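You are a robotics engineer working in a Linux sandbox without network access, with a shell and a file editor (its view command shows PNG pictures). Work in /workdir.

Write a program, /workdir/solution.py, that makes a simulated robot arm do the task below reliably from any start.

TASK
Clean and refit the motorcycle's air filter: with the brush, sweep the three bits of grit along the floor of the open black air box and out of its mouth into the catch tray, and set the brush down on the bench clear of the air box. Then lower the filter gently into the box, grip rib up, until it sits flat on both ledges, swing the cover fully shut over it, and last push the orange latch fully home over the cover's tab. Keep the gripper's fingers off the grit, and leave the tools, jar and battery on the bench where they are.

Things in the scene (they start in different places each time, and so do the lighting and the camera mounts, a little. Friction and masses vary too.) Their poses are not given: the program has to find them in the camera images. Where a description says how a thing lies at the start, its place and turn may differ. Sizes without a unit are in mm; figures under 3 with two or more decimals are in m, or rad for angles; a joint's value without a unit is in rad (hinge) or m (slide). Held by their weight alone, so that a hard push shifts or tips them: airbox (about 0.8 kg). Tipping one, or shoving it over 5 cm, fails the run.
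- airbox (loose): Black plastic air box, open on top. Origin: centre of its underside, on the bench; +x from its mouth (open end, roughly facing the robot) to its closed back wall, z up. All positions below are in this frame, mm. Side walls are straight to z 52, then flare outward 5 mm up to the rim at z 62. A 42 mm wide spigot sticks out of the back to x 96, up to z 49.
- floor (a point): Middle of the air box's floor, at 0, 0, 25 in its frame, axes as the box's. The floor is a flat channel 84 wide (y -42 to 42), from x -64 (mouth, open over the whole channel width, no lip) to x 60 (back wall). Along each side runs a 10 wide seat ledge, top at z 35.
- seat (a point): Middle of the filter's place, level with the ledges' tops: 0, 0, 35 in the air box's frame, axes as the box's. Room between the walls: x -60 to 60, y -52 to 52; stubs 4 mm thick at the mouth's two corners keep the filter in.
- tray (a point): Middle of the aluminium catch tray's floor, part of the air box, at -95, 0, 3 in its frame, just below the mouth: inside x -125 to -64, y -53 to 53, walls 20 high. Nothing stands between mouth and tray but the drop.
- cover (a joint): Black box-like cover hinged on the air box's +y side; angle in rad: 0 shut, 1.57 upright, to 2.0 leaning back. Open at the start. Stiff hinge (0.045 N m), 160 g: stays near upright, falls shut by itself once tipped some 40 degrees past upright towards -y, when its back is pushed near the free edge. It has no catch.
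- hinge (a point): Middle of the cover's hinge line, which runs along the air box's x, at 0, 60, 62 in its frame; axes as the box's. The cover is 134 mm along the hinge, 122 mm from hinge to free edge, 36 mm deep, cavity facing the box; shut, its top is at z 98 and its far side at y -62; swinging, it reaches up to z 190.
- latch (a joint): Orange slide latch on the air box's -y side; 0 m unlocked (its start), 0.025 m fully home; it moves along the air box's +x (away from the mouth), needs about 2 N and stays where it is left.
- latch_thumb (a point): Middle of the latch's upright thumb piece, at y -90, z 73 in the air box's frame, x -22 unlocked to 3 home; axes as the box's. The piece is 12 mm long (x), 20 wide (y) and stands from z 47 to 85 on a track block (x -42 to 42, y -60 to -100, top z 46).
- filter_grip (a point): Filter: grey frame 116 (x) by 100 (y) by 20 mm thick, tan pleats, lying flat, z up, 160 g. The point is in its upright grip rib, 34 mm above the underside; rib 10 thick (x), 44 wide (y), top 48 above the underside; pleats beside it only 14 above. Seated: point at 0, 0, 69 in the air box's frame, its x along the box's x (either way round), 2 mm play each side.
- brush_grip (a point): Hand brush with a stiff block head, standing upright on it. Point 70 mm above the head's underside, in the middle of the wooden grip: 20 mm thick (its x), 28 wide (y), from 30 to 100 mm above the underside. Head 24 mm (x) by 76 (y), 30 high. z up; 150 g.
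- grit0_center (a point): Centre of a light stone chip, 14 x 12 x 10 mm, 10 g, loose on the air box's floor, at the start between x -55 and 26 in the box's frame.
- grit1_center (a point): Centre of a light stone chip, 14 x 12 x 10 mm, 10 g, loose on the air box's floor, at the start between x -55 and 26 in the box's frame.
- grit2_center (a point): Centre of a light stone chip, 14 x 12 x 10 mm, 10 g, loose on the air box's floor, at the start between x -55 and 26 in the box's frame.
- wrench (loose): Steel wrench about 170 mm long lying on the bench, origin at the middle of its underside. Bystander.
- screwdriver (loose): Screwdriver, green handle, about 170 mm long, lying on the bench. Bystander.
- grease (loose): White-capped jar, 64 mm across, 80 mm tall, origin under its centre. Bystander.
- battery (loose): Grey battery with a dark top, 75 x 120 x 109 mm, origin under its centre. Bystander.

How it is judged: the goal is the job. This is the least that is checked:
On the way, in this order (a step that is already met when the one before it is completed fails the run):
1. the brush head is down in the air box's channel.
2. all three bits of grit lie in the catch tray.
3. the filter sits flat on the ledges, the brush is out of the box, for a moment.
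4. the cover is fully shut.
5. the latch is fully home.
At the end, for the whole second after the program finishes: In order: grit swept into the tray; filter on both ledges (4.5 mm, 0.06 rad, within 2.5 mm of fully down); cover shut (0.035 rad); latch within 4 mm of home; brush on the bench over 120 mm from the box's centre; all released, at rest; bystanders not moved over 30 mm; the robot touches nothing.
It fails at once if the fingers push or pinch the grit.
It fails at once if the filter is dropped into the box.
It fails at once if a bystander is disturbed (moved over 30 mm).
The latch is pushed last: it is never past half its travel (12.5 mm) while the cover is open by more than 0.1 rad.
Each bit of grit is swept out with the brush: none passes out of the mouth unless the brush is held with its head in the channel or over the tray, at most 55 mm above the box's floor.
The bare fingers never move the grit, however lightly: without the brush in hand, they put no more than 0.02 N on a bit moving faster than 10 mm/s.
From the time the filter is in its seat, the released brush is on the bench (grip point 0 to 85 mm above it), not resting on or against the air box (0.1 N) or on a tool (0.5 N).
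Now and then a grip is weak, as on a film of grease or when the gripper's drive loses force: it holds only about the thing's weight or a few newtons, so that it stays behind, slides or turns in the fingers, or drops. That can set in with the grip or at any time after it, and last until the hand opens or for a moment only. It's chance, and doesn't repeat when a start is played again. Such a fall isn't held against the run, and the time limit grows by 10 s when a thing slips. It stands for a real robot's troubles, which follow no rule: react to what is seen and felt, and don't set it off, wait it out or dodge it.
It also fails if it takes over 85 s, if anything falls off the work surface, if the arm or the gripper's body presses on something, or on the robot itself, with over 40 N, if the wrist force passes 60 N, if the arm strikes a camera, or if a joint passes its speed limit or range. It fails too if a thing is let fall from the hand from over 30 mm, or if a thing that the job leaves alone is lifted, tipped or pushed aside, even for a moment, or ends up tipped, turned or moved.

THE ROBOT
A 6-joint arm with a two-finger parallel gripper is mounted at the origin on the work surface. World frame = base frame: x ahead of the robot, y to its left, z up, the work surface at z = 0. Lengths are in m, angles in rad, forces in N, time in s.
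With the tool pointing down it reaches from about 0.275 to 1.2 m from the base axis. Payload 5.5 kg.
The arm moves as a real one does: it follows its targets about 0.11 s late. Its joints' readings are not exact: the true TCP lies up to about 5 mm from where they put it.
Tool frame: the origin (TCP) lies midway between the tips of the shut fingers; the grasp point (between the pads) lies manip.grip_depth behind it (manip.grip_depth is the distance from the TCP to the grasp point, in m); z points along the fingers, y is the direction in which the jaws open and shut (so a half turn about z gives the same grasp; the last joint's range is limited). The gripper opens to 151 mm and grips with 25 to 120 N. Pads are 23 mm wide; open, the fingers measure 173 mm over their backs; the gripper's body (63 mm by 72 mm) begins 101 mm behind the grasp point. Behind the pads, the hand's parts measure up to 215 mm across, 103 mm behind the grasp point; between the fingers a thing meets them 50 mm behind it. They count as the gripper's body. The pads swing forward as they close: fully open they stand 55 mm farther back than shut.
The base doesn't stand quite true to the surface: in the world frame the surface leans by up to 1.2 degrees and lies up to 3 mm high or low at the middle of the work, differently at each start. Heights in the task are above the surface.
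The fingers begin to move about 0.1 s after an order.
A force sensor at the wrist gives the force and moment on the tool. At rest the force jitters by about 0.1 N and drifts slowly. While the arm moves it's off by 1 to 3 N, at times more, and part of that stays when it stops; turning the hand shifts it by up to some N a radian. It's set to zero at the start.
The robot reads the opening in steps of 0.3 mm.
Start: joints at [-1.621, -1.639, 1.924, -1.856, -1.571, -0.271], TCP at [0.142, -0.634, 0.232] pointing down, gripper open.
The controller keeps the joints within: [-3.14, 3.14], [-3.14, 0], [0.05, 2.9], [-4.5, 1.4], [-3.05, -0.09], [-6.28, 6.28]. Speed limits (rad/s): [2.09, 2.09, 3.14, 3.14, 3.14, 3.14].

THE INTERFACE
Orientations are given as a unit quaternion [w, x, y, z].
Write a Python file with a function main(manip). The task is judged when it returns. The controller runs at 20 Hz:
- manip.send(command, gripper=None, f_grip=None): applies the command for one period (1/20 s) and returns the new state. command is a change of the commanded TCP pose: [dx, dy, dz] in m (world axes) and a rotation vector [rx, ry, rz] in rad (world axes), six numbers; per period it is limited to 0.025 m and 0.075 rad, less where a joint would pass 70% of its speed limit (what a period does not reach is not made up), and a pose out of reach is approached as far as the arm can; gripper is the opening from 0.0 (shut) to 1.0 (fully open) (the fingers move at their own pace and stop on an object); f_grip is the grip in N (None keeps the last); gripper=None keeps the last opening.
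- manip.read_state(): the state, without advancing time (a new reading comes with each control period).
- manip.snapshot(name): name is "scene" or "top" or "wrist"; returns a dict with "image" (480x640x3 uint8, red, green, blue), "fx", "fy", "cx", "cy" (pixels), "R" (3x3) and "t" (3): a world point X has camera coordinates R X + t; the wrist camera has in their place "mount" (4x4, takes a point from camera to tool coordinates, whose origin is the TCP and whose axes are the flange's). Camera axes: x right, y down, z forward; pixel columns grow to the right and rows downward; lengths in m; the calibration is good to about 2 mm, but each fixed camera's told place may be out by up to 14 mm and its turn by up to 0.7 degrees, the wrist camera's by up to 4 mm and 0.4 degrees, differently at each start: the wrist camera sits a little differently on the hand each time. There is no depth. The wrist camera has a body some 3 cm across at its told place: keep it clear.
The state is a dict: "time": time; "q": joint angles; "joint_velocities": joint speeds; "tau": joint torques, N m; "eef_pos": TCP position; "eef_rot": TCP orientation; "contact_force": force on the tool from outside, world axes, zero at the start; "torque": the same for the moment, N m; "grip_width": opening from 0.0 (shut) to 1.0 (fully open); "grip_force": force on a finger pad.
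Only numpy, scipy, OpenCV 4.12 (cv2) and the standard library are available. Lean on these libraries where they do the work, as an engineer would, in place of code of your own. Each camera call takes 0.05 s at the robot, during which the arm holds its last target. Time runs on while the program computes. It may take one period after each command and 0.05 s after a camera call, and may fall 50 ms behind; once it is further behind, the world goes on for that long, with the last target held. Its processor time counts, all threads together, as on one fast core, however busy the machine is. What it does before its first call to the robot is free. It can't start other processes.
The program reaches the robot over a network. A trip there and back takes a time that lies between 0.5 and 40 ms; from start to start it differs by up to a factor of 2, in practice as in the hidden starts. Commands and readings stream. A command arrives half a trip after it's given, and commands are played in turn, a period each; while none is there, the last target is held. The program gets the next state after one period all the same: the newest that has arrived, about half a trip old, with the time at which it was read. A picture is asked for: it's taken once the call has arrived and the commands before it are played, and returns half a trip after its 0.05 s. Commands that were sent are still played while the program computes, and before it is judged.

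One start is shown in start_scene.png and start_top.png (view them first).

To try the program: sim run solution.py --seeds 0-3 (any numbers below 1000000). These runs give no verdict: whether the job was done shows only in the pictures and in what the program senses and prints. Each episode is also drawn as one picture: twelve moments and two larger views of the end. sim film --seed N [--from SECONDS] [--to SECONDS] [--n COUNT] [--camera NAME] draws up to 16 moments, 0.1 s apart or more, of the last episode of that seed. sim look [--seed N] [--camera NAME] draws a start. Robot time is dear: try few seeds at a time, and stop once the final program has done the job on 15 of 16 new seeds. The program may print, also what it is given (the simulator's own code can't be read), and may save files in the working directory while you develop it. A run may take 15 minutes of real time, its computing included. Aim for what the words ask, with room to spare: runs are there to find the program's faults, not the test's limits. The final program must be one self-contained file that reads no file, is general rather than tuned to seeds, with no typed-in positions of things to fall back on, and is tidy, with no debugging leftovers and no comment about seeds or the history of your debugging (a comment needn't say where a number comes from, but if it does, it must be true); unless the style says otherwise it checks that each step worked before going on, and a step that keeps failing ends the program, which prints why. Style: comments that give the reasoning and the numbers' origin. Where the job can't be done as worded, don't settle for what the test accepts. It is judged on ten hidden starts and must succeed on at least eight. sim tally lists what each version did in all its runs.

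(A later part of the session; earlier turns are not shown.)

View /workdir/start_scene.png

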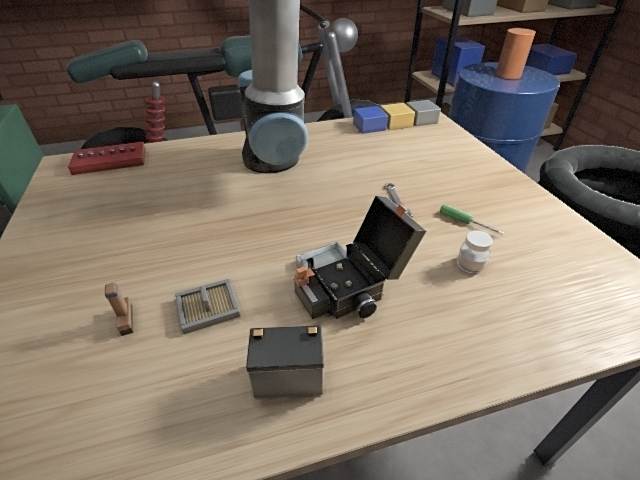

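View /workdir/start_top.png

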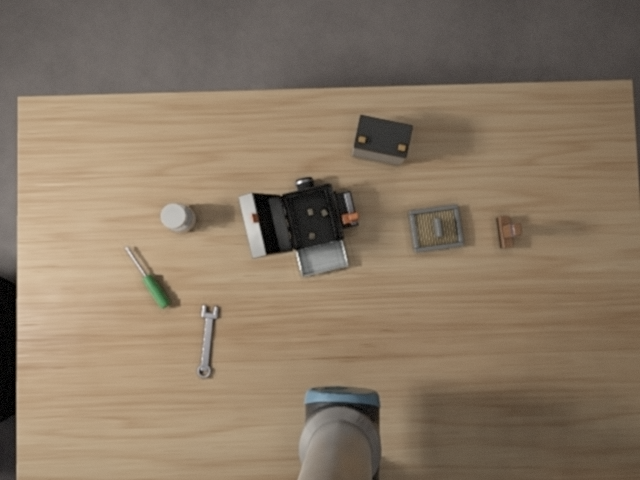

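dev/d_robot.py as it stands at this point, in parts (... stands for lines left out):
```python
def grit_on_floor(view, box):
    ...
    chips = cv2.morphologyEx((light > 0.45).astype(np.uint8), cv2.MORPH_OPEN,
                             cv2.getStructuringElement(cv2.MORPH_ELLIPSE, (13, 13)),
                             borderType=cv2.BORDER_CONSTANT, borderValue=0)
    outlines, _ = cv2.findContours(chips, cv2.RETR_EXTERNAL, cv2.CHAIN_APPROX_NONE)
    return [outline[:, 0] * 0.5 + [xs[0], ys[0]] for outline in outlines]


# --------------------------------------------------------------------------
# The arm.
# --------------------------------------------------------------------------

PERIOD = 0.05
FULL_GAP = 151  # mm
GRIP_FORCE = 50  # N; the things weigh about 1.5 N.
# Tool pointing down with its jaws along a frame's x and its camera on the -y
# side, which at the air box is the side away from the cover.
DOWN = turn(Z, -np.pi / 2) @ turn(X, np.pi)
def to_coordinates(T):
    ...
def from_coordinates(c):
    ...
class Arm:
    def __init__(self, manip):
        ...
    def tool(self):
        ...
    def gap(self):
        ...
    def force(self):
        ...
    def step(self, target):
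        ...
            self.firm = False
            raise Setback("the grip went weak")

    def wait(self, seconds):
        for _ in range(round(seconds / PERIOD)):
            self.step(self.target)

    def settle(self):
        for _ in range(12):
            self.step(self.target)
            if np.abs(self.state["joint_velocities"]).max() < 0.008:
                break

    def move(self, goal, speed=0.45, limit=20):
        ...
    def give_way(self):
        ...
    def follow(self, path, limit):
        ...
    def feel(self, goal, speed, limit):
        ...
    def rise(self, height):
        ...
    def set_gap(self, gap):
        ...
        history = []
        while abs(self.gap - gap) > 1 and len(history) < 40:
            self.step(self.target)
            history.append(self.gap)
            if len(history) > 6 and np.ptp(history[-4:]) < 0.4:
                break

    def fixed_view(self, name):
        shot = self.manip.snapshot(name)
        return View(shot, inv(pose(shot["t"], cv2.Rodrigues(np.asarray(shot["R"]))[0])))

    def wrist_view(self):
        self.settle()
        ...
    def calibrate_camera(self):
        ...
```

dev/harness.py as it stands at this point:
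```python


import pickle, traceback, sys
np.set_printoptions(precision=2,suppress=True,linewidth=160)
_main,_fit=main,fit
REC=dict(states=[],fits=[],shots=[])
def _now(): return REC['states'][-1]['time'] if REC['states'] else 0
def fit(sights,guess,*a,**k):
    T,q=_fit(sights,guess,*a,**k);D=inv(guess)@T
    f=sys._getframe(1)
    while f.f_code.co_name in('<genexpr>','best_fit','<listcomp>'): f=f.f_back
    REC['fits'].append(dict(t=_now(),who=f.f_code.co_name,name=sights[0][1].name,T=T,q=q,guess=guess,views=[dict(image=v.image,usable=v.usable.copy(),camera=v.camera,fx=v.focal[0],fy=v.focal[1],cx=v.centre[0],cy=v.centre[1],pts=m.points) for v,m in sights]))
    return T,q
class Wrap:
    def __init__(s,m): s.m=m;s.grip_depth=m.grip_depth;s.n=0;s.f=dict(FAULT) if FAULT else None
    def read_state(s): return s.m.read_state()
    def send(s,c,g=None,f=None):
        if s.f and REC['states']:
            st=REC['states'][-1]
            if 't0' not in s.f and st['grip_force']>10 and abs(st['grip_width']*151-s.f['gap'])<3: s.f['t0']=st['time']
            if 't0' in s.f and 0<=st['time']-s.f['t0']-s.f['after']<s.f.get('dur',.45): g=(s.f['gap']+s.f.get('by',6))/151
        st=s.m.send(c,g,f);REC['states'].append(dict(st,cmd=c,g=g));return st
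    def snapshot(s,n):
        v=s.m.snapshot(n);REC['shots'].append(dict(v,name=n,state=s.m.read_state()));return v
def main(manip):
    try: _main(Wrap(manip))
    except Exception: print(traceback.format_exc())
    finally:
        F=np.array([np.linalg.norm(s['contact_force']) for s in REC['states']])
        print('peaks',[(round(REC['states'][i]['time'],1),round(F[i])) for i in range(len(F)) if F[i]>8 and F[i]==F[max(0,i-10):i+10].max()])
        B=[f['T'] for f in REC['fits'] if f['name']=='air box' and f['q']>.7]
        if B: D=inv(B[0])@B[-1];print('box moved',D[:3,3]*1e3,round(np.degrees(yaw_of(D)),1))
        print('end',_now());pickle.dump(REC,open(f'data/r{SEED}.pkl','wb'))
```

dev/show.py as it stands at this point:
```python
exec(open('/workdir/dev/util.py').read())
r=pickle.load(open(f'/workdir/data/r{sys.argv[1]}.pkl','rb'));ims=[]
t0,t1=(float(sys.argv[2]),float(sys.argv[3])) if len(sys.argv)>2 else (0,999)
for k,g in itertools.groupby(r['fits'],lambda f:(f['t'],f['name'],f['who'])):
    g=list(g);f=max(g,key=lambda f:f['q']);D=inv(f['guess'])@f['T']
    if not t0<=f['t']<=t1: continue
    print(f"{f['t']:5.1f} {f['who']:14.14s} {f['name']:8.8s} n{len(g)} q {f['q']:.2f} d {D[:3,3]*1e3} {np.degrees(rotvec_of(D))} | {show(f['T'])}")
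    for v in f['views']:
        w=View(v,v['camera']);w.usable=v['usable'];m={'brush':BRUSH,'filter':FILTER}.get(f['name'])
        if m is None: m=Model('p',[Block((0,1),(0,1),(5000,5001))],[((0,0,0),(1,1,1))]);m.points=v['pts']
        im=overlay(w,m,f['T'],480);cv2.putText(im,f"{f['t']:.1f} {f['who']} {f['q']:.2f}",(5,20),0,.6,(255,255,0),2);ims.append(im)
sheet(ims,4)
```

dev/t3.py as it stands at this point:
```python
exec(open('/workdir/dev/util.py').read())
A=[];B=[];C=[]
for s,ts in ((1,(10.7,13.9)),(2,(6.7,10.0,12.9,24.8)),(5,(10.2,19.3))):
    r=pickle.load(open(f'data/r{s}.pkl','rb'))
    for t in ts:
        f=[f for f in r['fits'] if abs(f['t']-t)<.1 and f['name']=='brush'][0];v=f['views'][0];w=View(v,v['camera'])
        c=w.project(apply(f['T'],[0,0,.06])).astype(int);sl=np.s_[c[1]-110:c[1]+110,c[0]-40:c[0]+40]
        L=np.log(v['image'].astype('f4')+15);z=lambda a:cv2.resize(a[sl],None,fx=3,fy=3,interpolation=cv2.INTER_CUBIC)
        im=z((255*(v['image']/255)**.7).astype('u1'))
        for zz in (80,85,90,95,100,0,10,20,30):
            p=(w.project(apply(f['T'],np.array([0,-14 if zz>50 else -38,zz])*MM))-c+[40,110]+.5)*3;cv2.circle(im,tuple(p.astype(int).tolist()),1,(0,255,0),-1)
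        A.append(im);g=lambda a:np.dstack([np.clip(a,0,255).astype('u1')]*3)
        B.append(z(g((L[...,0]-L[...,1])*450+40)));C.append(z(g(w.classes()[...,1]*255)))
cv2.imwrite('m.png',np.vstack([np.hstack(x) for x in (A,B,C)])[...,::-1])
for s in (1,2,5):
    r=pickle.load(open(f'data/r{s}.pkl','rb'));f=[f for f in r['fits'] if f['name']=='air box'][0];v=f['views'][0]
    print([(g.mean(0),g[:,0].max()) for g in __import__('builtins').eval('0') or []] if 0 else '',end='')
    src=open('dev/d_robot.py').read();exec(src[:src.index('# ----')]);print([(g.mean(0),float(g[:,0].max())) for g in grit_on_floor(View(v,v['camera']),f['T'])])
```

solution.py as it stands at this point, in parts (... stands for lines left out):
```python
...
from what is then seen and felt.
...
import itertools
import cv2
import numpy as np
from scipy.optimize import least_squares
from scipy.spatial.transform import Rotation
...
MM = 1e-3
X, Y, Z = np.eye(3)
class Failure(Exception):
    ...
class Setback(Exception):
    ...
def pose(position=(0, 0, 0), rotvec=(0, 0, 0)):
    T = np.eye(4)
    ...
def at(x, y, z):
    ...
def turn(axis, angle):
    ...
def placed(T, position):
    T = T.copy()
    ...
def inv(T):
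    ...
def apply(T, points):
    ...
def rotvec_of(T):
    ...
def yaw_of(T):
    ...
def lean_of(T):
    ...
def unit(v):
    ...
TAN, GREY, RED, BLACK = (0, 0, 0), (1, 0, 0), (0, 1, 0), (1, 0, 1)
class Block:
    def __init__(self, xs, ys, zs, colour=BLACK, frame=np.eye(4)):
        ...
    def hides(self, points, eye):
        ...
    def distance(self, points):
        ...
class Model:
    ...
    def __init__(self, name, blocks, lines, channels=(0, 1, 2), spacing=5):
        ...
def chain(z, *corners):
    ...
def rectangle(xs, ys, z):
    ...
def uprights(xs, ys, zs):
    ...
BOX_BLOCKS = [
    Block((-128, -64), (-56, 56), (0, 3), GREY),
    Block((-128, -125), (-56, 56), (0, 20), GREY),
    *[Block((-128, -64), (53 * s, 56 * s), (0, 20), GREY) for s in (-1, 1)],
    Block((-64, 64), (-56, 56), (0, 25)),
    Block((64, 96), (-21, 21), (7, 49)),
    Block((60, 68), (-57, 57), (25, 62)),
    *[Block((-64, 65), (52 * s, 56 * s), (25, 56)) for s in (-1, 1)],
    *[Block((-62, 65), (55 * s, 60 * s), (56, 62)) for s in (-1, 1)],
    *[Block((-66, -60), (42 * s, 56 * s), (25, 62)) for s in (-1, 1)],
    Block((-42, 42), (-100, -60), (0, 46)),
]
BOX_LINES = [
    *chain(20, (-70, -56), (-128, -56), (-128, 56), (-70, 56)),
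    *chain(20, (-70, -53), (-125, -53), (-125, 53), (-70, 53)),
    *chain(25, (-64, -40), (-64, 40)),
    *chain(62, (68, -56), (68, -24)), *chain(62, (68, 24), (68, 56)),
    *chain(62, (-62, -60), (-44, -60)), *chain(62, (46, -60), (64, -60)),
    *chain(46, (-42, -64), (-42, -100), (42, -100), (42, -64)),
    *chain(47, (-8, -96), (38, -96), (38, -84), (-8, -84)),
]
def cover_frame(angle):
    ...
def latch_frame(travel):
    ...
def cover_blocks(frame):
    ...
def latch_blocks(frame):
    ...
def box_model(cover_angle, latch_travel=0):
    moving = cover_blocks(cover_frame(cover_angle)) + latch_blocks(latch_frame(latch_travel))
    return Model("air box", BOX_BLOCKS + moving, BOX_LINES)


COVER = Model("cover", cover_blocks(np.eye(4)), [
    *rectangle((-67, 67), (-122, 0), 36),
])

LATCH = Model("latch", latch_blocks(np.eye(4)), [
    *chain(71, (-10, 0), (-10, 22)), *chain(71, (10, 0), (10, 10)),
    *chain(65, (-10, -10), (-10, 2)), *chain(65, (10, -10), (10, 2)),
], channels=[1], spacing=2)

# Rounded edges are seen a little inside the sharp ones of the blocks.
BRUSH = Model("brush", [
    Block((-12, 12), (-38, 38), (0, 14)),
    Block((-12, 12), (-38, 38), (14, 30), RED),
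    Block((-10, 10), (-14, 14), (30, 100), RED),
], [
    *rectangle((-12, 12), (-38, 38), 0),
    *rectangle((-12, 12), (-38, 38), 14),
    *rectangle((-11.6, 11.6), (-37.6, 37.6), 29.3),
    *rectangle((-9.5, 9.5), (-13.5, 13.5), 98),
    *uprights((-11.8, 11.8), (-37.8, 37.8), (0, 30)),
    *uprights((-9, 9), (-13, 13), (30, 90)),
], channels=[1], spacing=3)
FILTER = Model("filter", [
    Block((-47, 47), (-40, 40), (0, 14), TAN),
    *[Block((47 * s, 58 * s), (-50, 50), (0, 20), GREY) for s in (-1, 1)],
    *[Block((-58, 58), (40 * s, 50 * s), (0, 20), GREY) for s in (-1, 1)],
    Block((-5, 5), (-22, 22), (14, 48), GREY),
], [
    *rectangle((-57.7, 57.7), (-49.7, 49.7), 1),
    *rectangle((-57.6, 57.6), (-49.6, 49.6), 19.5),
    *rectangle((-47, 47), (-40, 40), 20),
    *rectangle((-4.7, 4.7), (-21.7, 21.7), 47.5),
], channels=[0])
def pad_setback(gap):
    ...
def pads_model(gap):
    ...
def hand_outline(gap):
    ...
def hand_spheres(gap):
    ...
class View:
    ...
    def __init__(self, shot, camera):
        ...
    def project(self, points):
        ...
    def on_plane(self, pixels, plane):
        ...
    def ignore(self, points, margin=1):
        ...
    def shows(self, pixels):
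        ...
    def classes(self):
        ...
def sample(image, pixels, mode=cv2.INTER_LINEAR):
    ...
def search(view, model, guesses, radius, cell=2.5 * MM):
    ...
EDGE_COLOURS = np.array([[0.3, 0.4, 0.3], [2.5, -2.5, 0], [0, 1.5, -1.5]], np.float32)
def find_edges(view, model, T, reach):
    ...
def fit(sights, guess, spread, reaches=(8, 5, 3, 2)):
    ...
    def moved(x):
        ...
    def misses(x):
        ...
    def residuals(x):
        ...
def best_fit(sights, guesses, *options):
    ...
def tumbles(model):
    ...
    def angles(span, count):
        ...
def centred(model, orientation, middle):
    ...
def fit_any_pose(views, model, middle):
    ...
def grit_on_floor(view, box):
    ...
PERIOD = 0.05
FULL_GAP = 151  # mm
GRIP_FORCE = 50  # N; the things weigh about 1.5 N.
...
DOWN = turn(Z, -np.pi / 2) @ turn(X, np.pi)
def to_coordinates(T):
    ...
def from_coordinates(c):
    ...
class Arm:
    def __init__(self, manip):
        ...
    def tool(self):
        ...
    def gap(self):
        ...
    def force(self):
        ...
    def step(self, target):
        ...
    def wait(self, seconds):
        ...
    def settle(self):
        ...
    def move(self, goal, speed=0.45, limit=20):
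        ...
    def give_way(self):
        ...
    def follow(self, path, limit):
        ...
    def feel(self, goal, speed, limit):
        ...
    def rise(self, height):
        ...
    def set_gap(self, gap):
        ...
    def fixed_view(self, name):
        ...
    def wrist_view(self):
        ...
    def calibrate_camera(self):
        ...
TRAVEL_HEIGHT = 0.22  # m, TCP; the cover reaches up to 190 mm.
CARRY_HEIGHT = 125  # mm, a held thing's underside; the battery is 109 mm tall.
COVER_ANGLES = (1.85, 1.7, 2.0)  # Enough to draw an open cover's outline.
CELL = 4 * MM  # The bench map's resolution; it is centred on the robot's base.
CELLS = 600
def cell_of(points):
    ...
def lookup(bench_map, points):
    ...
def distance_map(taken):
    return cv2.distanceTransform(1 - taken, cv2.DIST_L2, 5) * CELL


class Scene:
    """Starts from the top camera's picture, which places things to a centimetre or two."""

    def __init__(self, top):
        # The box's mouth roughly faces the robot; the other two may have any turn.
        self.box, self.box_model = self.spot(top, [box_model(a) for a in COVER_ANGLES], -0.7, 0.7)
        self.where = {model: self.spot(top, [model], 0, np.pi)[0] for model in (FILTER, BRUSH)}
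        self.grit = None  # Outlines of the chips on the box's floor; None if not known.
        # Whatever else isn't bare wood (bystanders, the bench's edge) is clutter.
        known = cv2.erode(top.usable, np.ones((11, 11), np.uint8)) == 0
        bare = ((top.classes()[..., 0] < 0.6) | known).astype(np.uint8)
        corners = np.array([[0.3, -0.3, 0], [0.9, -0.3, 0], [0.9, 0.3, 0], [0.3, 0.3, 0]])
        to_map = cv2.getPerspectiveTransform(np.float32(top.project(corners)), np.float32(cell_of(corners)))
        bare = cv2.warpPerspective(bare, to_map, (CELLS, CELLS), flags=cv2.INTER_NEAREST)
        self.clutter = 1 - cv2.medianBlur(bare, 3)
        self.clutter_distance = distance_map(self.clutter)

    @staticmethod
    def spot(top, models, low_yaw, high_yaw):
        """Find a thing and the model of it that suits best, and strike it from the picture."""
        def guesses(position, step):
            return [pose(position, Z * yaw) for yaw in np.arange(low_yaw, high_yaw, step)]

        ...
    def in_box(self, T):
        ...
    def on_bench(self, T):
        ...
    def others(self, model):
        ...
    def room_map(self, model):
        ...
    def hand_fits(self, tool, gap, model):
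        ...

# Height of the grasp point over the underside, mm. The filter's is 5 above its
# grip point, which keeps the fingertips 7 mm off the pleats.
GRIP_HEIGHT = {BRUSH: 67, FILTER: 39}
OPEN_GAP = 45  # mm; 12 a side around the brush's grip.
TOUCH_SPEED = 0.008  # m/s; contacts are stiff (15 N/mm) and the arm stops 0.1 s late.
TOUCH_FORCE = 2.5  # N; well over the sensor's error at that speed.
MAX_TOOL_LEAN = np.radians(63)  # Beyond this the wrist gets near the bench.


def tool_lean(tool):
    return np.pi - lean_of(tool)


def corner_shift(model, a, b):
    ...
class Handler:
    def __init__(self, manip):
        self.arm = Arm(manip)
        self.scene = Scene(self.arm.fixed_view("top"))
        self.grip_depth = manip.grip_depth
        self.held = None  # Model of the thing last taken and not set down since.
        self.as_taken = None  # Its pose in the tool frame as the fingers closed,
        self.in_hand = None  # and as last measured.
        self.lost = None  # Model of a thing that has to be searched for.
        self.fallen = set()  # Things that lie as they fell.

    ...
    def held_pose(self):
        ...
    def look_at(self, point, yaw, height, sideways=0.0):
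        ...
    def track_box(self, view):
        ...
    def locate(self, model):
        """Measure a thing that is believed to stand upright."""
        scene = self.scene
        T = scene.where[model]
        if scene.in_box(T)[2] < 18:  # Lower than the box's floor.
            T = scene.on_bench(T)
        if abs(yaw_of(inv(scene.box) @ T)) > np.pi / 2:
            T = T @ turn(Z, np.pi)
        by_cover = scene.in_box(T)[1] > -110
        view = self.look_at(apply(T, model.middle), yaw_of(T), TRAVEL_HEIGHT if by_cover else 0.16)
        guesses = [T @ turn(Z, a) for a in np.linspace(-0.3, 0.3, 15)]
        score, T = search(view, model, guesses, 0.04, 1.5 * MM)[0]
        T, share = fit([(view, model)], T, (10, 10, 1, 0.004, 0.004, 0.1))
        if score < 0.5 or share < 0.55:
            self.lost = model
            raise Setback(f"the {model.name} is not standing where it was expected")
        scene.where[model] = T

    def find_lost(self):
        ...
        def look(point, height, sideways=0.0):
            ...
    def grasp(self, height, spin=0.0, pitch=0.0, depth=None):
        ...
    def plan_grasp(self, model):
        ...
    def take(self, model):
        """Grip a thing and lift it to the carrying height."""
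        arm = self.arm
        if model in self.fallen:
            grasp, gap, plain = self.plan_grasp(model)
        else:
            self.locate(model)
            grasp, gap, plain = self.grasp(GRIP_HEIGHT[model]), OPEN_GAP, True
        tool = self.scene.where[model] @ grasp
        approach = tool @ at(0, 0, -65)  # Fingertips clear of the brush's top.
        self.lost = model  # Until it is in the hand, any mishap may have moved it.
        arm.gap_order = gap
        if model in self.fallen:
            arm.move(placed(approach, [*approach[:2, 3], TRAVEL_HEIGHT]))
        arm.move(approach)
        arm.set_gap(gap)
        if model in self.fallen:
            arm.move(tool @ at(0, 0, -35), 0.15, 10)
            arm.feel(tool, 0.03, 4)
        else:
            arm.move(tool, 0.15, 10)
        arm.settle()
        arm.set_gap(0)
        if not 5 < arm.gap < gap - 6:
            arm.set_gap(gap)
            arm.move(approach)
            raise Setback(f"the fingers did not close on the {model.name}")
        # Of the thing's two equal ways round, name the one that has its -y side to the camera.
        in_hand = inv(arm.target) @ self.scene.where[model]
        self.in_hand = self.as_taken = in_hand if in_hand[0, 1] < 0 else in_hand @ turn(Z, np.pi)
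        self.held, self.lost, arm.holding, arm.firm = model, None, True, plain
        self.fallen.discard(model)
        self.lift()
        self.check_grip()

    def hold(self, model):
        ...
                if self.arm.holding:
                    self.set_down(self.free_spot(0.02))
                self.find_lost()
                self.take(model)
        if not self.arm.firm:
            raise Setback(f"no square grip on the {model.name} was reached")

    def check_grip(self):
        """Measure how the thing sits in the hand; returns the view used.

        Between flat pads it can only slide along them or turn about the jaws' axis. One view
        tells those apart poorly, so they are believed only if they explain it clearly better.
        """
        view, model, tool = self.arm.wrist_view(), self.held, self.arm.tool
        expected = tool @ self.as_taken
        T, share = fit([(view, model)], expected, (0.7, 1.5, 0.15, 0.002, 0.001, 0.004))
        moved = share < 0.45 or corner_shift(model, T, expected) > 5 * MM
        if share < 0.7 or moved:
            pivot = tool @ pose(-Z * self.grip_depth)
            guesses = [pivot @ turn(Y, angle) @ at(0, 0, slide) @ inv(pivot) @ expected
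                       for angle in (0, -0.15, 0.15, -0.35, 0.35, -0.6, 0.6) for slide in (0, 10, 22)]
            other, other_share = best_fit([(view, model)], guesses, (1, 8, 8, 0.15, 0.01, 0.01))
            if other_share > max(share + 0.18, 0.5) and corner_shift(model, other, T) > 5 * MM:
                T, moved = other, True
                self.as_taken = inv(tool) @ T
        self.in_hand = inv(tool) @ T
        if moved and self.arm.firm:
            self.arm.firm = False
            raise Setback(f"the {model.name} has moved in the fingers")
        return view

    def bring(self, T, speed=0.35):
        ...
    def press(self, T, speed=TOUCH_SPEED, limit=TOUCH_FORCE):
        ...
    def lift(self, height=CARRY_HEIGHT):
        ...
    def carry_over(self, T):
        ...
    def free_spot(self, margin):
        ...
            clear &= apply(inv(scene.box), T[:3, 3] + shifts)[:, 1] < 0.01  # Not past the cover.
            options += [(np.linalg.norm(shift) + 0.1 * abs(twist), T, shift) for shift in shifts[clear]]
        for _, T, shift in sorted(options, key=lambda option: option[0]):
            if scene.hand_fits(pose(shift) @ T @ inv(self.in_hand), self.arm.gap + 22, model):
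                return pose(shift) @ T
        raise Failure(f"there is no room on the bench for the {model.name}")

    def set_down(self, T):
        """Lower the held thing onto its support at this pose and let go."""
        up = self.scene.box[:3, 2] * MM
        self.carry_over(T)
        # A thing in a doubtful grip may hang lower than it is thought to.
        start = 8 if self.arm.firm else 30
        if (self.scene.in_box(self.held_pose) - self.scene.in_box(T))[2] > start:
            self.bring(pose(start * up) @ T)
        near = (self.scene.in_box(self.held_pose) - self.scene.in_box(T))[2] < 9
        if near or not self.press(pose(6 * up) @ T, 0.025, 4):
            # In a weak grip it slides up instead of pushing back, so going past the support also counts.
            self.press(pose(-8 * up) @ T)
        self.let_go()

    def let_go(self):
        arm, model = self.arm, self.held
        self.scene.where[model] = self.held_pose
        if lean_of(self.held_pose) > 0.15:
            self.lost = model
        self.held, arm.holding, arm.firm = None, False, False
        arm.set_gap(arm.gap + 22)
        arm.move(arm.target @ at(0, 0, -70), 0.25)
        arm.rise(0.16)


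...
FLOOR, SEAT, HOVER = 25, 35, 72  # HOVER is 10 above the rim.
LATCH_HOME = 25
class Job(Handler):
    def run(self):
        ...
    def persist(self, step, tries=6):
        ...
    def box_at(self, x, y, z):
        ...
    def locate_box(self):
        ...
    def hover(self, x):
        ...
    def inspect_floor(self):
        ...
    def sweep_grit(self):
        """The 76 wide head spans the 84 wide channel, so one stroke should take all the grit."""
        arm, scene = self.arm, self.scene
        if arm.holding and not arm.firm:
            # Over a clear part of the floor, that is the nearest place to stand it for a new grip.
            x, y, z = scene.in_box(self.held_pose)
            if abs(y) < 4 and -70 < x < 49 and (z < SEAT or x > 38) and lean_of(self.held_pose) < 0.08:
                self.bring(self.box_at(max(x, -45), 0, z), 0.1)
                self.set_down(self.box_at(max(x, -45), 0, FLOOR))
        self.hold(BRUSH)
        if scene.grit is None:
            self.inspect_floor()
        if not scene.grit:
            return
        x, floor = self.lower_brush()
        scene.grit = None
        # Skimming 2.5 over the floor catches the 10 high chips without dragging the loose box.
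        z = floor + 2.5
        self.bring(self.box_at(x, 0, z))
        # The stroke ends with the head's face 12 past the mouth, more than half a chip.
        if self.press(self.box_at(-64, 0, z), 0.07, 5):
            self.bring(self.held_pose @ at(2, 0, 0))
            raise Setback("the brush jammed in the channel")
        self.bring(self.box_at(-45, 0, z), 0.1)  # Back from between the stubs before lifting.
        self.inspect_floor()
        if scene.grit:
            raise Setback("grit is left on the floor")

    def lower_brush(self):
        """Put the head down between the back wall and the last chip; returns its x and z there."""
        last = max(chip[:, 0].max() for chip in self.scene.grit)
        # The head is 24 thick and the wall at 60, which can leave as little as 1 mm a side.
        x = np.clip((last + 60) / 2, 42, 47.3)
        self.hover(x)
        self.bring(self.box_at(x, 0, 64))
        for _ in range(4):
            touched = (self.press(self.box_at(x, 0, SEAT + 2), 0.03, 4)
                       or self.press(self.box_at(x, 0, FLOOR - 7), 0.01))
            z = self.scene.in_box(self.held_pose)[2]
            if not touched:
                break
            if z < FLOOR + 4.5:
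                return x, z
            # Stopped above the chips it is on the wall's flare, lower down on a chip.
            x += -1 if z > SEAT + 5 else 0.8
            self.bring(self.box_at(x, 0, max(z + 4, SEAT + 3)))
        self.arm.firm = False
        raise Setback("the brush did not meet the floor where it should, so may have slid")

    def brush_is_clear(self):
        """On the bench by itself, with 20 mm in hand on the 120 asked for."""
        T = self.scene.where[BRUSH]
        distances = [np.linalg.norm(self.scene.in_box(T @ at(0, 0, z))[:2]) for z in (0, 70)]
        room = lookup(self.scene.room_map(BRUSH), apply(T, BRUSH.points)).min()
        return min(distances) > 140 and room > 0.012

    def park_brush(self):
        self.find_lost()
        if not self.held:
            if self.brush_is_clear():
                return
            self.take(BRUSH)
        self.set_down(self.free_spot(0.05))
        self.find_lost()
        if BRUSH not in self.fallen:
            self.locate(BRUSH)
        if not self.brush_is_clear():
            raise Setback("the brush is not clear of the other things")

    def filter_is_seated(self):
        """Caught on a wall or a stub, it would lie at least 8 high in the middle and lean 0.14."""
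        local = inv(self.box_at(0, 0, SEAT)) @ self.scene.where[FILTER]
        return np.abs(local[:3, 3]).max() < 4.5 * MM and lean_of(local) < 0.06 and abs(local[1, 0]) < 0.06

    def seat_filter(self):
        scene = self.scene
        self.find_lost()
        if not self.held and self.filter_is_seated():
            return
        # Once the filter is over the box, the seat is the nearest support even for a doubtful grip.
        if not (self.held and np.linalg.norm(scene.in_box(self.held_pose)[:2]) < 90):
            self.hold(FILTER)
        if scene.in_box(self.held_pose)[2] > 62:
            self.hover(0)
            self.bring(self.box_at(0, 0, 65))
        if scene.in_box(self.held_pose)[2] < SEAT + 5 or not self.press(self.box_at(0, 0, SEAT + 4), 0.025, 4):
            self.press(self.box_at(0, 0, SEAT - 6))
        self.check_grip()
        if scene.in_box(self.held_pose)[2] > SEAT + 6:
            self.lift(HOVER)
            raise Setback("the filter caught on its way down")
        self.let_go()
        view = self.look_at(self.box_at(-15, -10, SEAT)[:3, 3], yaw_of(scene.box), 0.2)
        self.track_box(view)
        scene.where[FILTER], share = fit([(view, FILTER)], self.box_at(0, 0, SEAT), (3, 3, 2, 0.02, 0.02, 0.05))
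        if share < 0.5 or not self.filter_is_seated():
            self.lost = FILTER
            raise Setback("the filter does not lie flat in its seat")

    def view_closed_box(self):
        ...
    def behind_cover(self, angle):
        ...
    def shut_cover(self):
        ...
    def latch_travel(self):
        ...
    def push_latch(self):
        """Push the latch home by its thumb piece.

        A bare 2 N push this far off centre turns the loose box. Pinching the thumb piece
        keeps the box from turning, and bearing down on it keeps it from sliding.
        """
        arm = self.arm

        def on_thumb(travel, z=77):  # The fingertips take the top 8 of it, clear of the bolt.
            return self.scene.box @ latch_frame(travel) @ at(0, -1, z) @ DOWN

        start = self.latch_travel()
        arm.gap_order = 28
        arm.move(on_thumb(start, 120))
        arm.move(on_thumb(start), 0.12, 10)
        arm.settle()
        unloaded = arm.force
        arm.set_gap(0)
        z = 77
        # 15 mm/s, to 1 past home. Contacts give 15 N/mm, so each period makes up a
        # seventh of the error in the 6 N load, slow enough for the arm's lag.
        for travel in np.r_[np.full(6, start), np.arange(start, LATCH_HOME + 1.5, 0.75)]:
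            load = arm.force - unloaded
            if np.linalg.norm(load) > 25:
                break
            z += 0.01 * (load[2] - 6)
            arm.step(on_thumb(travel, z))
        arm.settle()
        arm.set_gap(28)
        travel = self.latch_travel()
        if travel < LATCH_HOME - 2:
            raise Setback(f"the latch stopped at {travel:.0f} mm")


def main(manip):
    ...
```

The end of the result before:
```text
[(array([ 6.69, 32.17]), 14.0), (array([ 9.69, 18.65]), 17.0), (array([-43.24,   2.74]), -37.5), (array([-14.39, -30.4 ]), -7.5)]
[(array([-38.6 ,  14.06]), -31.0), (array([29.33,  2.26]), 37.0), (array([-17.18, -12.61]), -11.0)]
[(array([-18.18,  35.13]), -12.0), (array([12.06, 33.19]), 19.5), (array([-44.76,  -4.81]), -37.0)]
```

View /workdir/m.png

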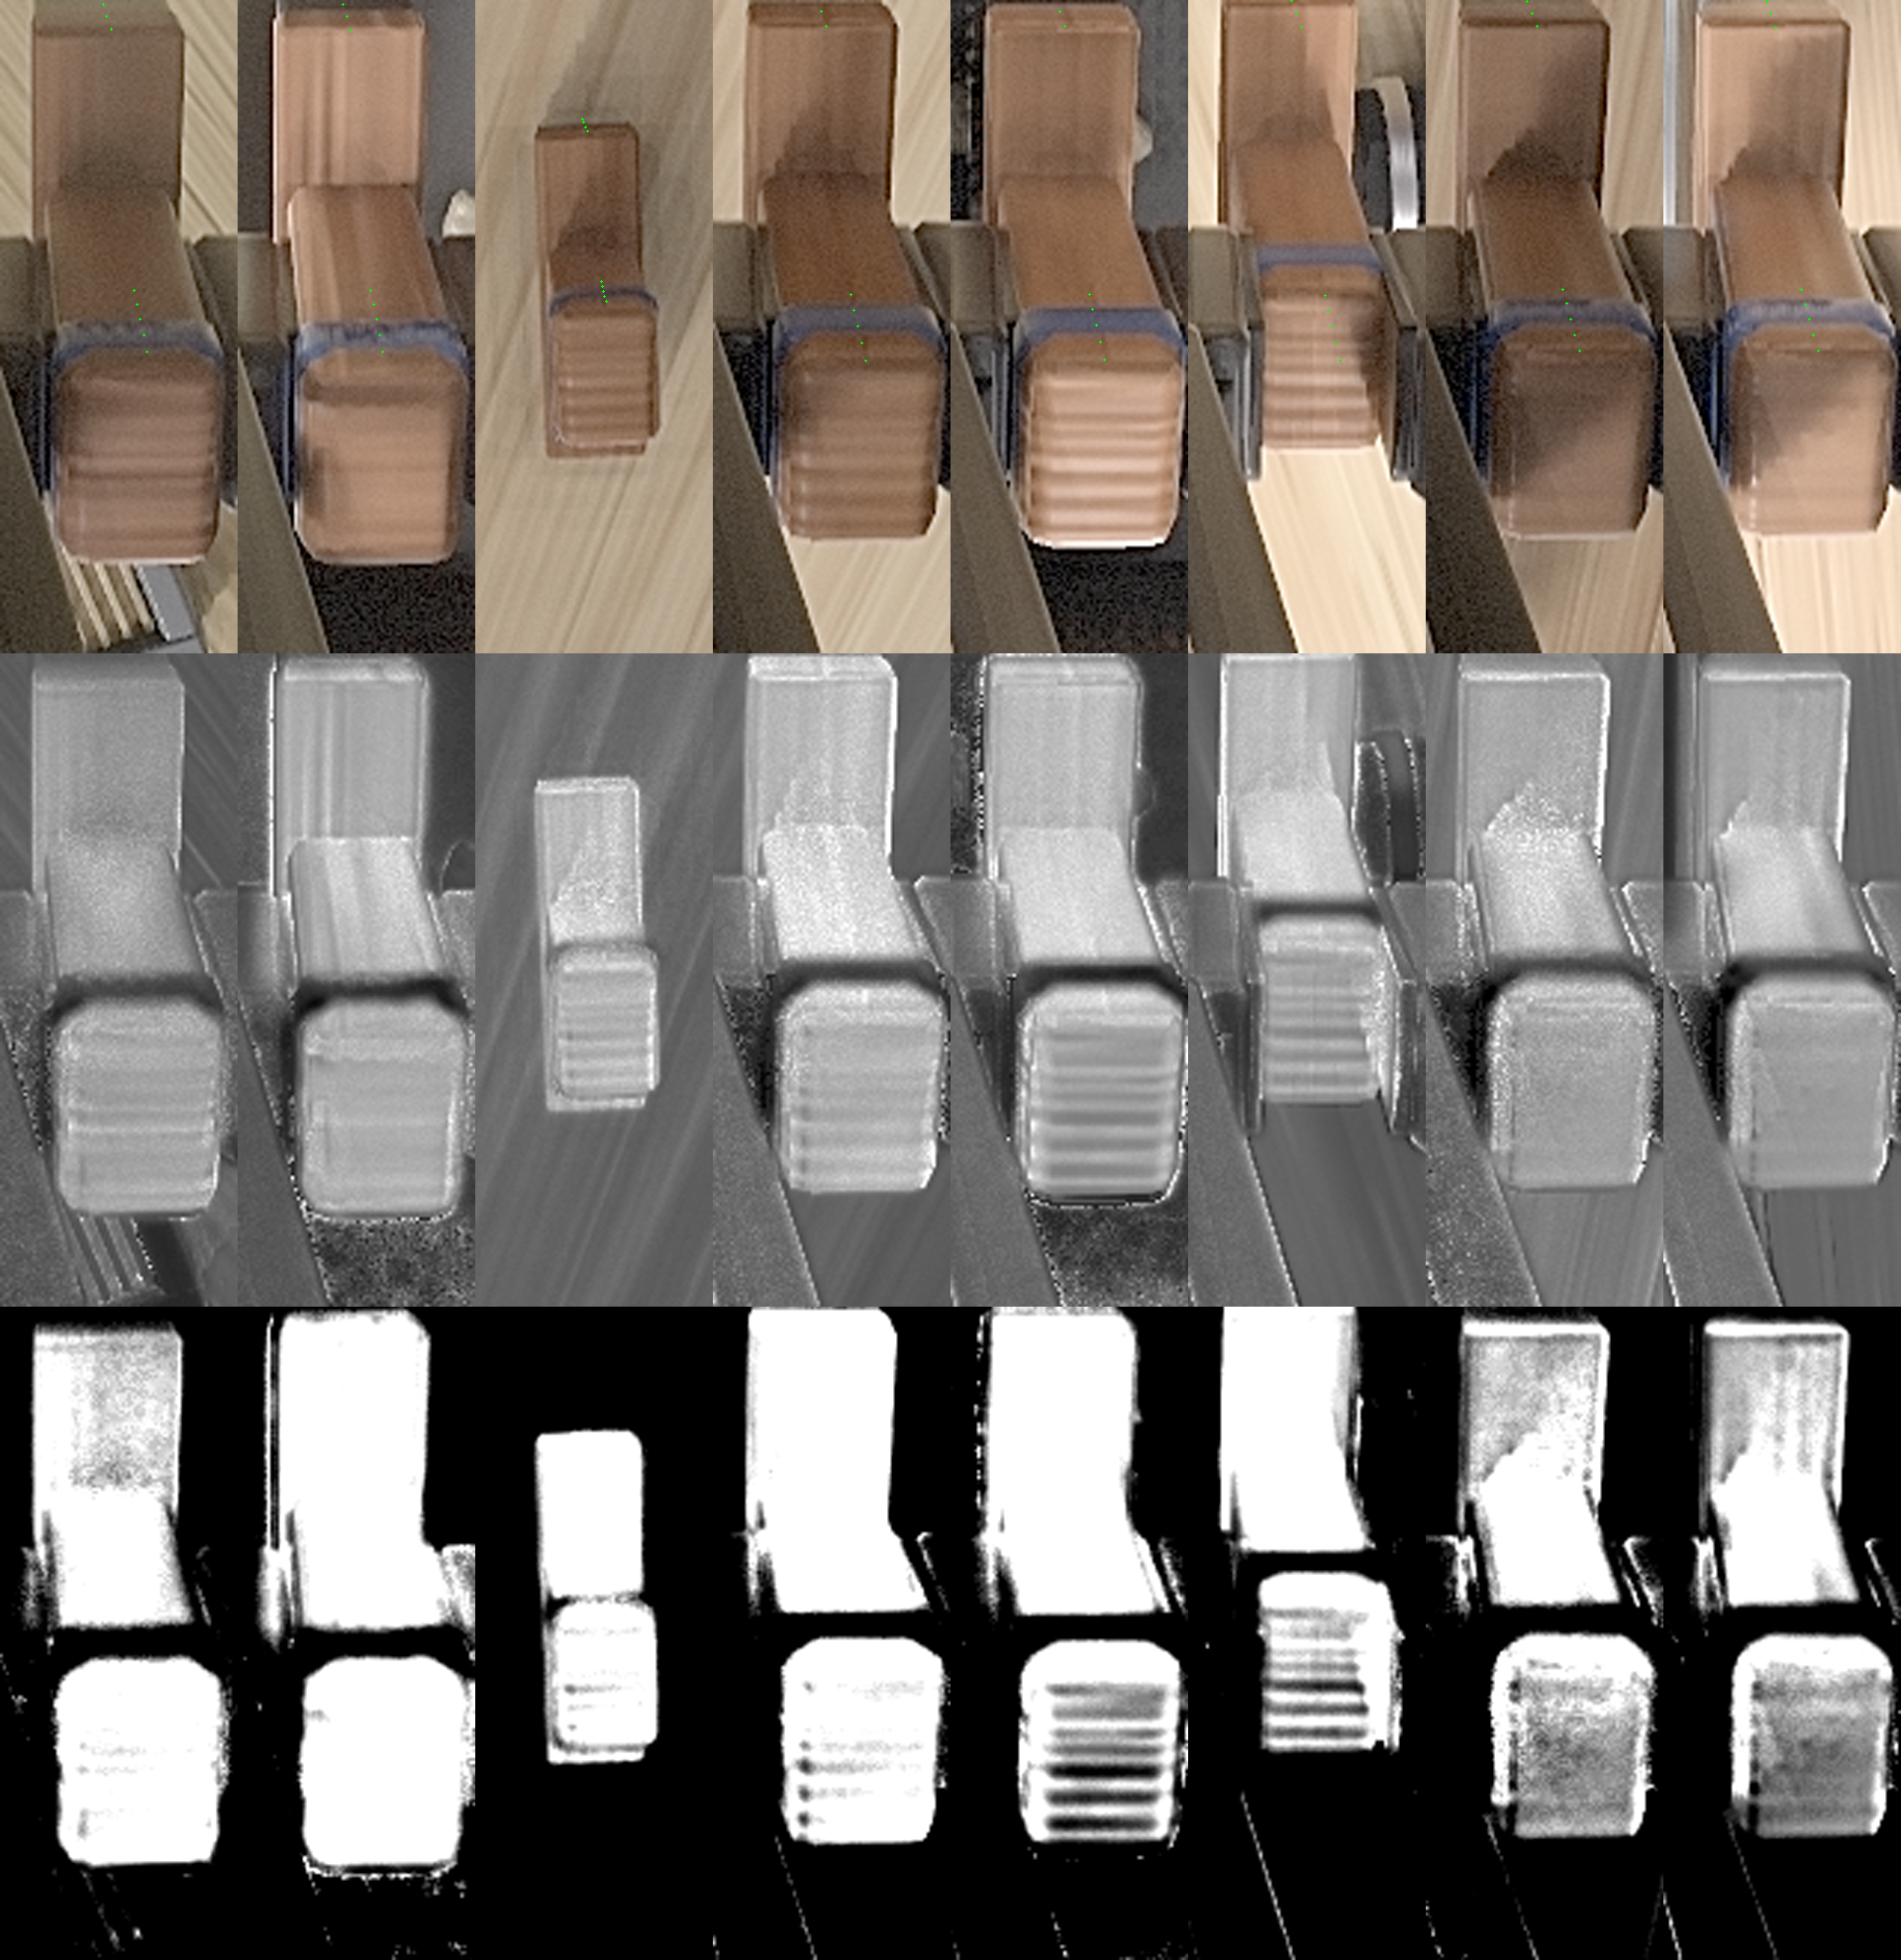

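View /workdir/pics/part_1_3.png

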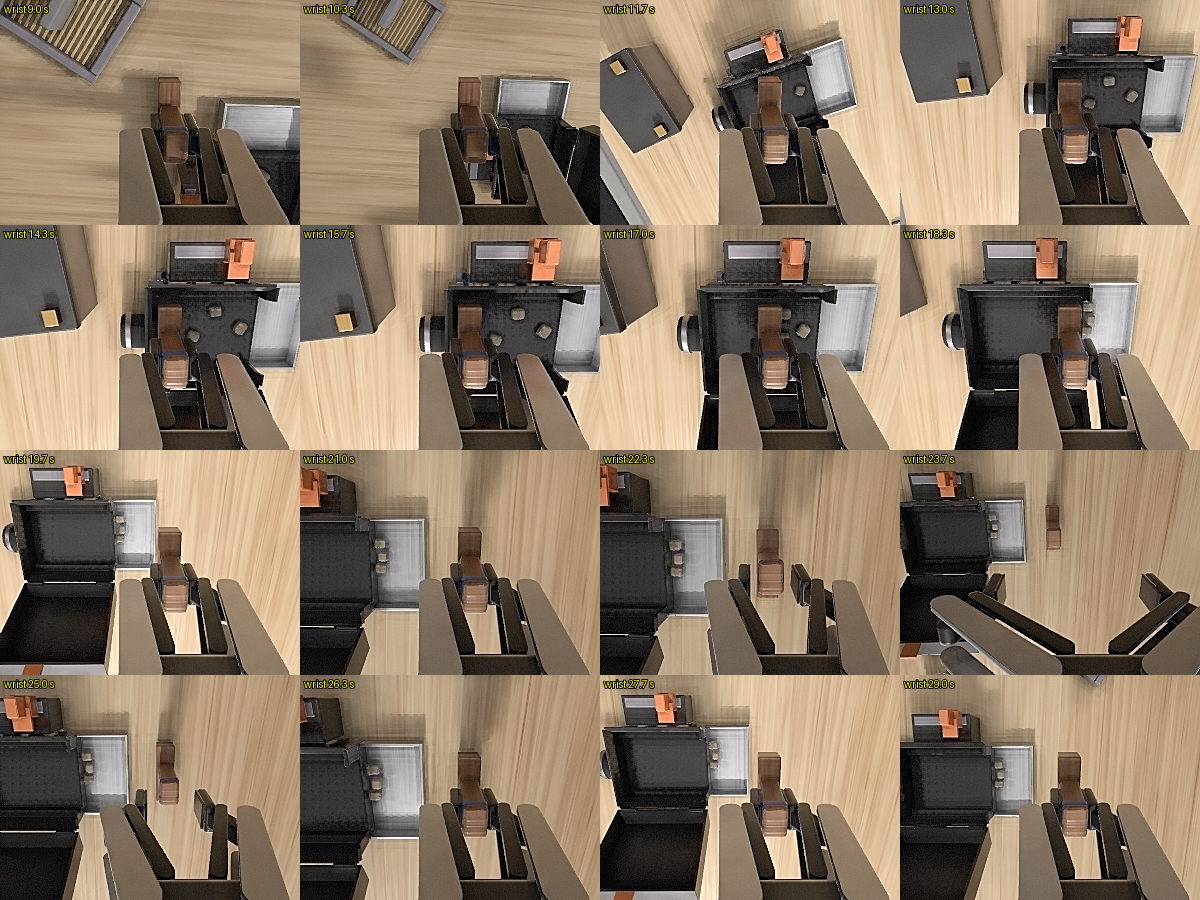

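```bash
cd /workdir; python3 - <<'E'
exec(open('dev/ed.py').read())
rep(M,"    *rectangle((-9.5, 9.5), (-13.5, 13.5), 98),\n","    *rectangle((-10.3, 10.3), (-14.3, 14.3), 85),\n    *rectangle((-10.3, 10.3), (-14.3, 14.3), 93),\n    *rectangle((-9.4, 9.4), (-13.3, 13.3), 99.2),\n")
rep(M,"(-13, 13), (30, 90))","(-13, 13), (30, 85))")
rep(M,"# Rounded edges are seen a little inside the sharp ones of the blocks.\n","# Rounded edges are seen a little inside the sharp ones of the blocks. The\n# brush is dark up to 14, and has a blue band from 85 to 93.\n")
rep(R,'''# --------------------------------------------------------------------------
# The arm.''','''def band_height(view, brush):
    """Height, in mm up a held brush at this pose, at which its blue band is seen; or None."""
    heights = np.arange(35, 110, 0.5)
    grid = np.array([[(x, -14, z) for x in range(-5, 6)] for z in heights]) * MM
    red, _, blue = sample(view.image, view.project(apply(brush, grid))).mean(1).T + 8
    blueness = np.log(blue / red)
    blueness -= np.median(blueness)
    return heights[blueness > 0.85 * blueness.max()].min() if blueness.max() > 0.3 else None


def head_offset(view, brush):
    """How far along its y, in mm, the near end of a held brush's head is seen from this pose."""
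    ys = np.arange(-16, -75, -0.5)
    grid = np.array([[(x, y, 16) for x in range(-6, 7)] for y in ys]) * MM
    red = sample(view.classes(), view.project(apply(brush, grid)))[..., 1].mean(1)
    return ys[np.argmax(np.r_[red[:-1], 0] < 0.15)] + 38


# --------------------------------------------------------------------------
# The arm.''')
rep(R,'''    def fixed_view''','''    def close(self):
        """Grip at a third of the fingers' own pace, at which they would knock the thing."""
        self.settle()
        while self.gap_order > 0 and self.state["grip_force"] < 5:
            self.gap_order = max(self.gap_order - 3, 0)
            self.step(self.target)
        self.set_gap(0)

    def fixed_view''')
sub(R,"    def wait(","    def settle","")
rep(J,'''        arm.settle()
        arm.set_gap(0)
        if not 5''','''        arm.close()
        if not 5''')
rep(J,'''        unloaded = arm.force
        arm.set_gap(0)''','''        unloaded = arm.force
        arm.close()''')
rep(J,'''        self.held, self.lost, arm.holding, arm.firm = model, None, True, plain
        self.fallen.discard(model)
        self.lift()
        self.check_grip()
''','''        self.band = None
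        if plain and model is BRUSH:
            self.band = band_height(arm.wrist_view(), arm.tool @ self.in_hand)
        self.held, self.lost, arm.holding, arm.firm = model, None, True, plain
        self.fallen.discard(model)
        self.lift()
        self.check_grip()
''')
rep(J,"        self.lost = None  #","        self.band = None  # Where the brush's blue band was seen as they closed.\n        self.lost = None  #")
sub(J,'    def check_grip','    def bring','''    def slipped(self, slide, angle=0.0):
        """The held thing's pose after the slips flat pads allow: along them (mm), and about the jaws' axis."""
        pivot = pose(-Z * self.grip_depth)
        return self.arm.tool @ pivot @ turn(Y, angle) @ at(0, 0, slide) @ inv(pivot) @ self.as_taken

    def brush_in_hand(self, view):
        """Wood grain makes too many false edges to judge a slip by, so colour marks are used."""
        if self.band is None:
            return self.slipped(0)
        slide = angle = 0.0
        for _ in range(3):
            band = band_height(view, self.slipped(slide, angle))
            if band is None:
                return None
            slide += self.band - band
            offset = head_offset(view, self.slipped(slide, angle))
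            if abs(offset) > 6:  # The light alone shifts this mark by up to 3.
                angle -= offset / 70
        return self.slipped(slide, angle)

    def filter_in_hand(self, view):
        """A slip is believed only if it explains the picture clearly better than none."""
        _, share = fit([(view, FILTER)], self.slipped(0), IN_HAND_SPREAD)
        if share < 0.75:
            guesses = [self.slipped(slide, angle) for slide in (0, 9, 18) for angle in (0, -0.2, 0.2, -0.45, 0.45)]
            T, better = best_fit([(view, FILTER)], guesses, (1, 8, 8, 0.15, 0.01, 0.01))
            if better > max(share + 0.2, 0.6):
                return T
        return self.slipped(0) if share > 0.45 else None

    def check_grip(self):
        """Measure how the thing sits in the hand; returns the view used."""
        view, model = self.arm.wrist_view(), self.held
        T = self.brush_in_hand(view) if model is BRUSH else self.filter_in_hand(view)
        if T is not None:
            self.in_hand = inv(self.arm.tool) @ fit([(view, model)], T, IN_HAND_SPREAD)[0]
        if self.arm.firm and (T is None or corner_shift(model, T, self.slipped(0)) > 5 * MM):
            self.arm.firm = False
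            raise Setback(f"the {model.name} has moved in the fingers")
        return view

''')
rep(J,"MAX_TOOL_LEAN = ","# How far a held thing may be from where it was taken: mm along and rad about its axes.\nIN_HAND_SPREAD = 0.7, 1.5, 0.1, 0.002, 0.001, 0.004\nMAX_TOOL_LEAN = ")
rep(J,'''        if scene.in_box(T)[2] < 18:  # Lower than the box's floor.
''','''        if np.abs(scene.in_box(T)[:2]).max() > 64:  # Not in the box.
''')
sub(J,'    def set_down','    def let_go','''    def set_down(self, T, creep=False):
        """Lower the held thing onto its support at this pose and let go."""
        up = self.scene.box[:3, 2] * MM

        def height():
            return (self.scene.in_box(self.held_pose) - self.scene.in_box(T))[2]

        self.carry_over(T)
        # A thing in a doubtful grip may hang lower than it is thought to.
        start = 9 if self.arm.firm else 35
        if height() > start and not creep:
            self.check_grip()
            self.bring(pose(start * up) @ T)
        if height() < 10 or not self.press(pose(6 * up) @ T, 0.022, 4):
            # In a weak grip it slides up instead of pushing back, so going past the support also counts.
            self.press(pose(-8 * up) @ T)
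        if height() > 14:
            self.check_grip()
        if height() > 14:
            self.scene.add_clutter(apply(T, self.held.corners))
            self.lift()
            raise Setback(f"something is in the way of setting the {self.held.name} down")
        self.let_go()

''')
rep(J,"0, FLOOR))\n        self.hold","0, FLOOR), creep=True)\n        self.hold")
rep(J,"(z < SEAT or x > 38)","z < (HOVER + 5 if x > 38 else SEAT)")
sub(J,"        # Whatever else isn't","    @staticmethod",'''        # Whatever else isn't bare wood (bystanders, the bench's edge) is clutter. Its
        # height is unknown, so it is entered for each height up to the battery's.
        known = cv2.erode(top.usable, np.ones((11, 11), np.uint8)) == 0
        bare = cv2.medianBlur(((top.classes()[..., 0] < 0.6) | known).astype(np.uint8), 3)
        self.clutter = np.zeros((CELLS, CELLS), np.uint8)
        pixels = np.float32([[0, 0], [640, 0], [640, 480], [0, 480]])
        for height in (0, 55, 110):
            cells = cell_of(top.on_plane(pixels, at(0, 0, height)))
            to_map = cv2.getPerspectiveTransform(pixels, np.float32(cells))
            self.clutter |= 1 - cv2.warpPerspective(bare, to_map, (CELLS, CELLS), flags=cv2.INTER_NEAREST)
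        # 16 mm more all round for the top camera's error.
        self.clutter = cv2.dilate(self.clutter, cv2.getStructuringElement(cv2.MORPH_ELLIPSE, (9, 9)))
        self.clutter_distance = distance_map(self.clutter)

    def add_clutter(self, points):
        cv2.fillConvexPoly(self.clutter, cv2.convexHull(cell_of(points)), 1)
        self.clutter_distance = distance_map(self.clutter)

''')
sub(J,'    def lower_brush','    def brush_is_clear','''    def lower_brush(self):
        """Put the head down on the floor behind the last chip; returns its x and z there."""
        # The chips' corners reach 2 beyond their outlines. The head is 24 thick, the wall at 60.
        last = max(chip[:, 0].max() for chip in self.scene.grit) + 2
        blocked, x = last > 33.5, np.clip((last + 60) / 2, 43, 46.7)
        self.hover(x)
        for _ in range(3):
            if blocked:
                x = self.hook_chip_forward()
            touched = (self.press(self.box_at(x, 0, SEAT + 2), 0.03, 4)
                       or self.press(self.box_at(x, 0, FLOOR - 7), 0.01))
            z = self.scene.in_box(self.held_pose)[2]
            if not touched:
                break
            if z < FLOOR + 5:
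                return x, z
            # Stopped at the chips' height it is on one; higher up, on the back wall's flare.
            blocked = z < SEAT + 5
            x -= 0 if blocked else 1.2
            self.bring(self.box_at(x, 0, z + 8), 0.05)
            self.check_grip()
        self.lift()
        self.arm.firm = False
        raise Setback("the brush did not meet the floor where it should")

    def hook_chip_forward(self):
        """Draw a chip away from the back wall; returns the x at which the head now fits behind it.

        Leaning 40 degrees towards the mouth, the head is only 18.4 long, front edge lowest.
        """
        def edge_at(x, z, lean=np.radians(40)):
            return self.box_at(x, 0, z) @ turn(Y, -lean) @ at(12, 0, 0)

        self.lift(HOVER)
        self.bring(edge_at(40.5, 66))
        self.bring(edge_at(40.5, 50), 0.1)
        for x in (40.5, 39.2, 38):
            if not self.press(edge_at(x, 38), 0.025, 4):
                self.press(edge_at(x, FLOOR + 5), 0.012)
            z = self.scene.in_box(self.held_pose @ at(-12, 0, 0))[2]
            if z < SEAT + 1:
                break
            self.bring(edge_at(x - 1.3, z + 4), 0.05)  # The rear edge met the wall's flare.
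        self.press(edge_at(24, z + 0.3), 0.03, 8)
        self.bring(edge_at(27, SEAT + 8))
        self.bring(edge_at(31, SEAT + 8, 0))
        return 43

''')
rep(J,'''            self.lift(HOVER)
            raise Setback("the filter caught''','''            self.lift(HOVER)
            raise Setback("the filter caught''')
rep('dev/harness.py','usable=v.usable.copy()','usable=np.packbits(v.usable)')
rep('dev/show.py',"w.usable=v['usable']","w.usable=np.unpackbits(v['usable']).reshape(480,640)")
E
cat > dev/t4.py <<'E'
exec(open('/workdir/dev/util.py').read());exec(open('dev/d_robot.py').read())
for s in (1,2,5):
    r=pickle.load(open(f'data/old{s}.pkl','rb'));seen=set()
    for f in r['fits']:
        if f['who']=='check_grip' and f['name']=='brush' and f['t'] not in seen:
            seen.add(f['t']);v=f['views'][0];w=View(v,v['camera']);print(s,round(f['t'],1),band_height(w,f['guess']),head_offset(w,f['guess']),head_offset(w,f['guess']@at(0,5,0)))
            T,q=fit([(w,BRUSH)],f['guess'],(0.7, 1.5, 0.1, 0.002, 0.001, 0.004));print('    ',round(q,2),show(inv(f['guess'])@T))
E
python3 dev/t4.py
```

```text
1 10.7 89.0 1.0 -4.0
     0.76 [-0.34  0.52  0.01] yaw -0.11 tilt [0.04 0.04]
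1 13.9 93.0 -1.5 -6.5
     0.72 [ 0.26 -0.21 -0.01] yaw 0.50 tilt [ 0.07 -0.06]
1 20.9 93.5 0.0 -5.0
     0.75 [-0.16 -0.41 -0.  ] yaw 0.54 tilt [ 0.01 -0.08]
2 10.0 88.5 0.0 -5.0
     0.7 [-0.13  1.05 -0.01] yaw 0.19 tilt [ 0.04 -0.08]
2 12.9 88.0 -1.0 -6.0
     0.76 [-0.21  0.73  0.  ] yaw 0.64 tilt [-0.02 -0.03]
2 24.8 65.5 -4.0 -9.0
     0.66 [ 0.27  0.72 -0.01] yaw 0.37 tilt [ 0.01 -0.04]
2 25.9 65.5 -3.5 -8.5
     0.68 [0.36 0.61 0.  ] yaw 0.42 tilt [-0.02 -0.01]
2 35.2 68.0 -4.0 -9.0
     0.55 [-0.14  1.   -0.  ] yaw 0.71 tilt [ 0.02 -0.02]
2 42.9 62.5 -5.5 -10.5
     0.61 [ 0.45 -0.44  0.  ] yaw 0.35 tilt [-0.    0.04]
5 10.2 86.0 0.0 -5.0
     0.65 [-0.38  0.1  -0.02] yaw 0.37 tilt [ 0.03 -0.05]
5 12.7 86.0 -1.5 -6.5
     0.7 [-0.17 -0.05 -0.  ] yaw 0.34 tilt [ 0.01 -0.05]
5 19.3 86.0 0.5 -4.5
     0.67 [-0.14 -0.04 -0.01] yaw 0.30 tilt [ 0.01 -0.1 ]
```

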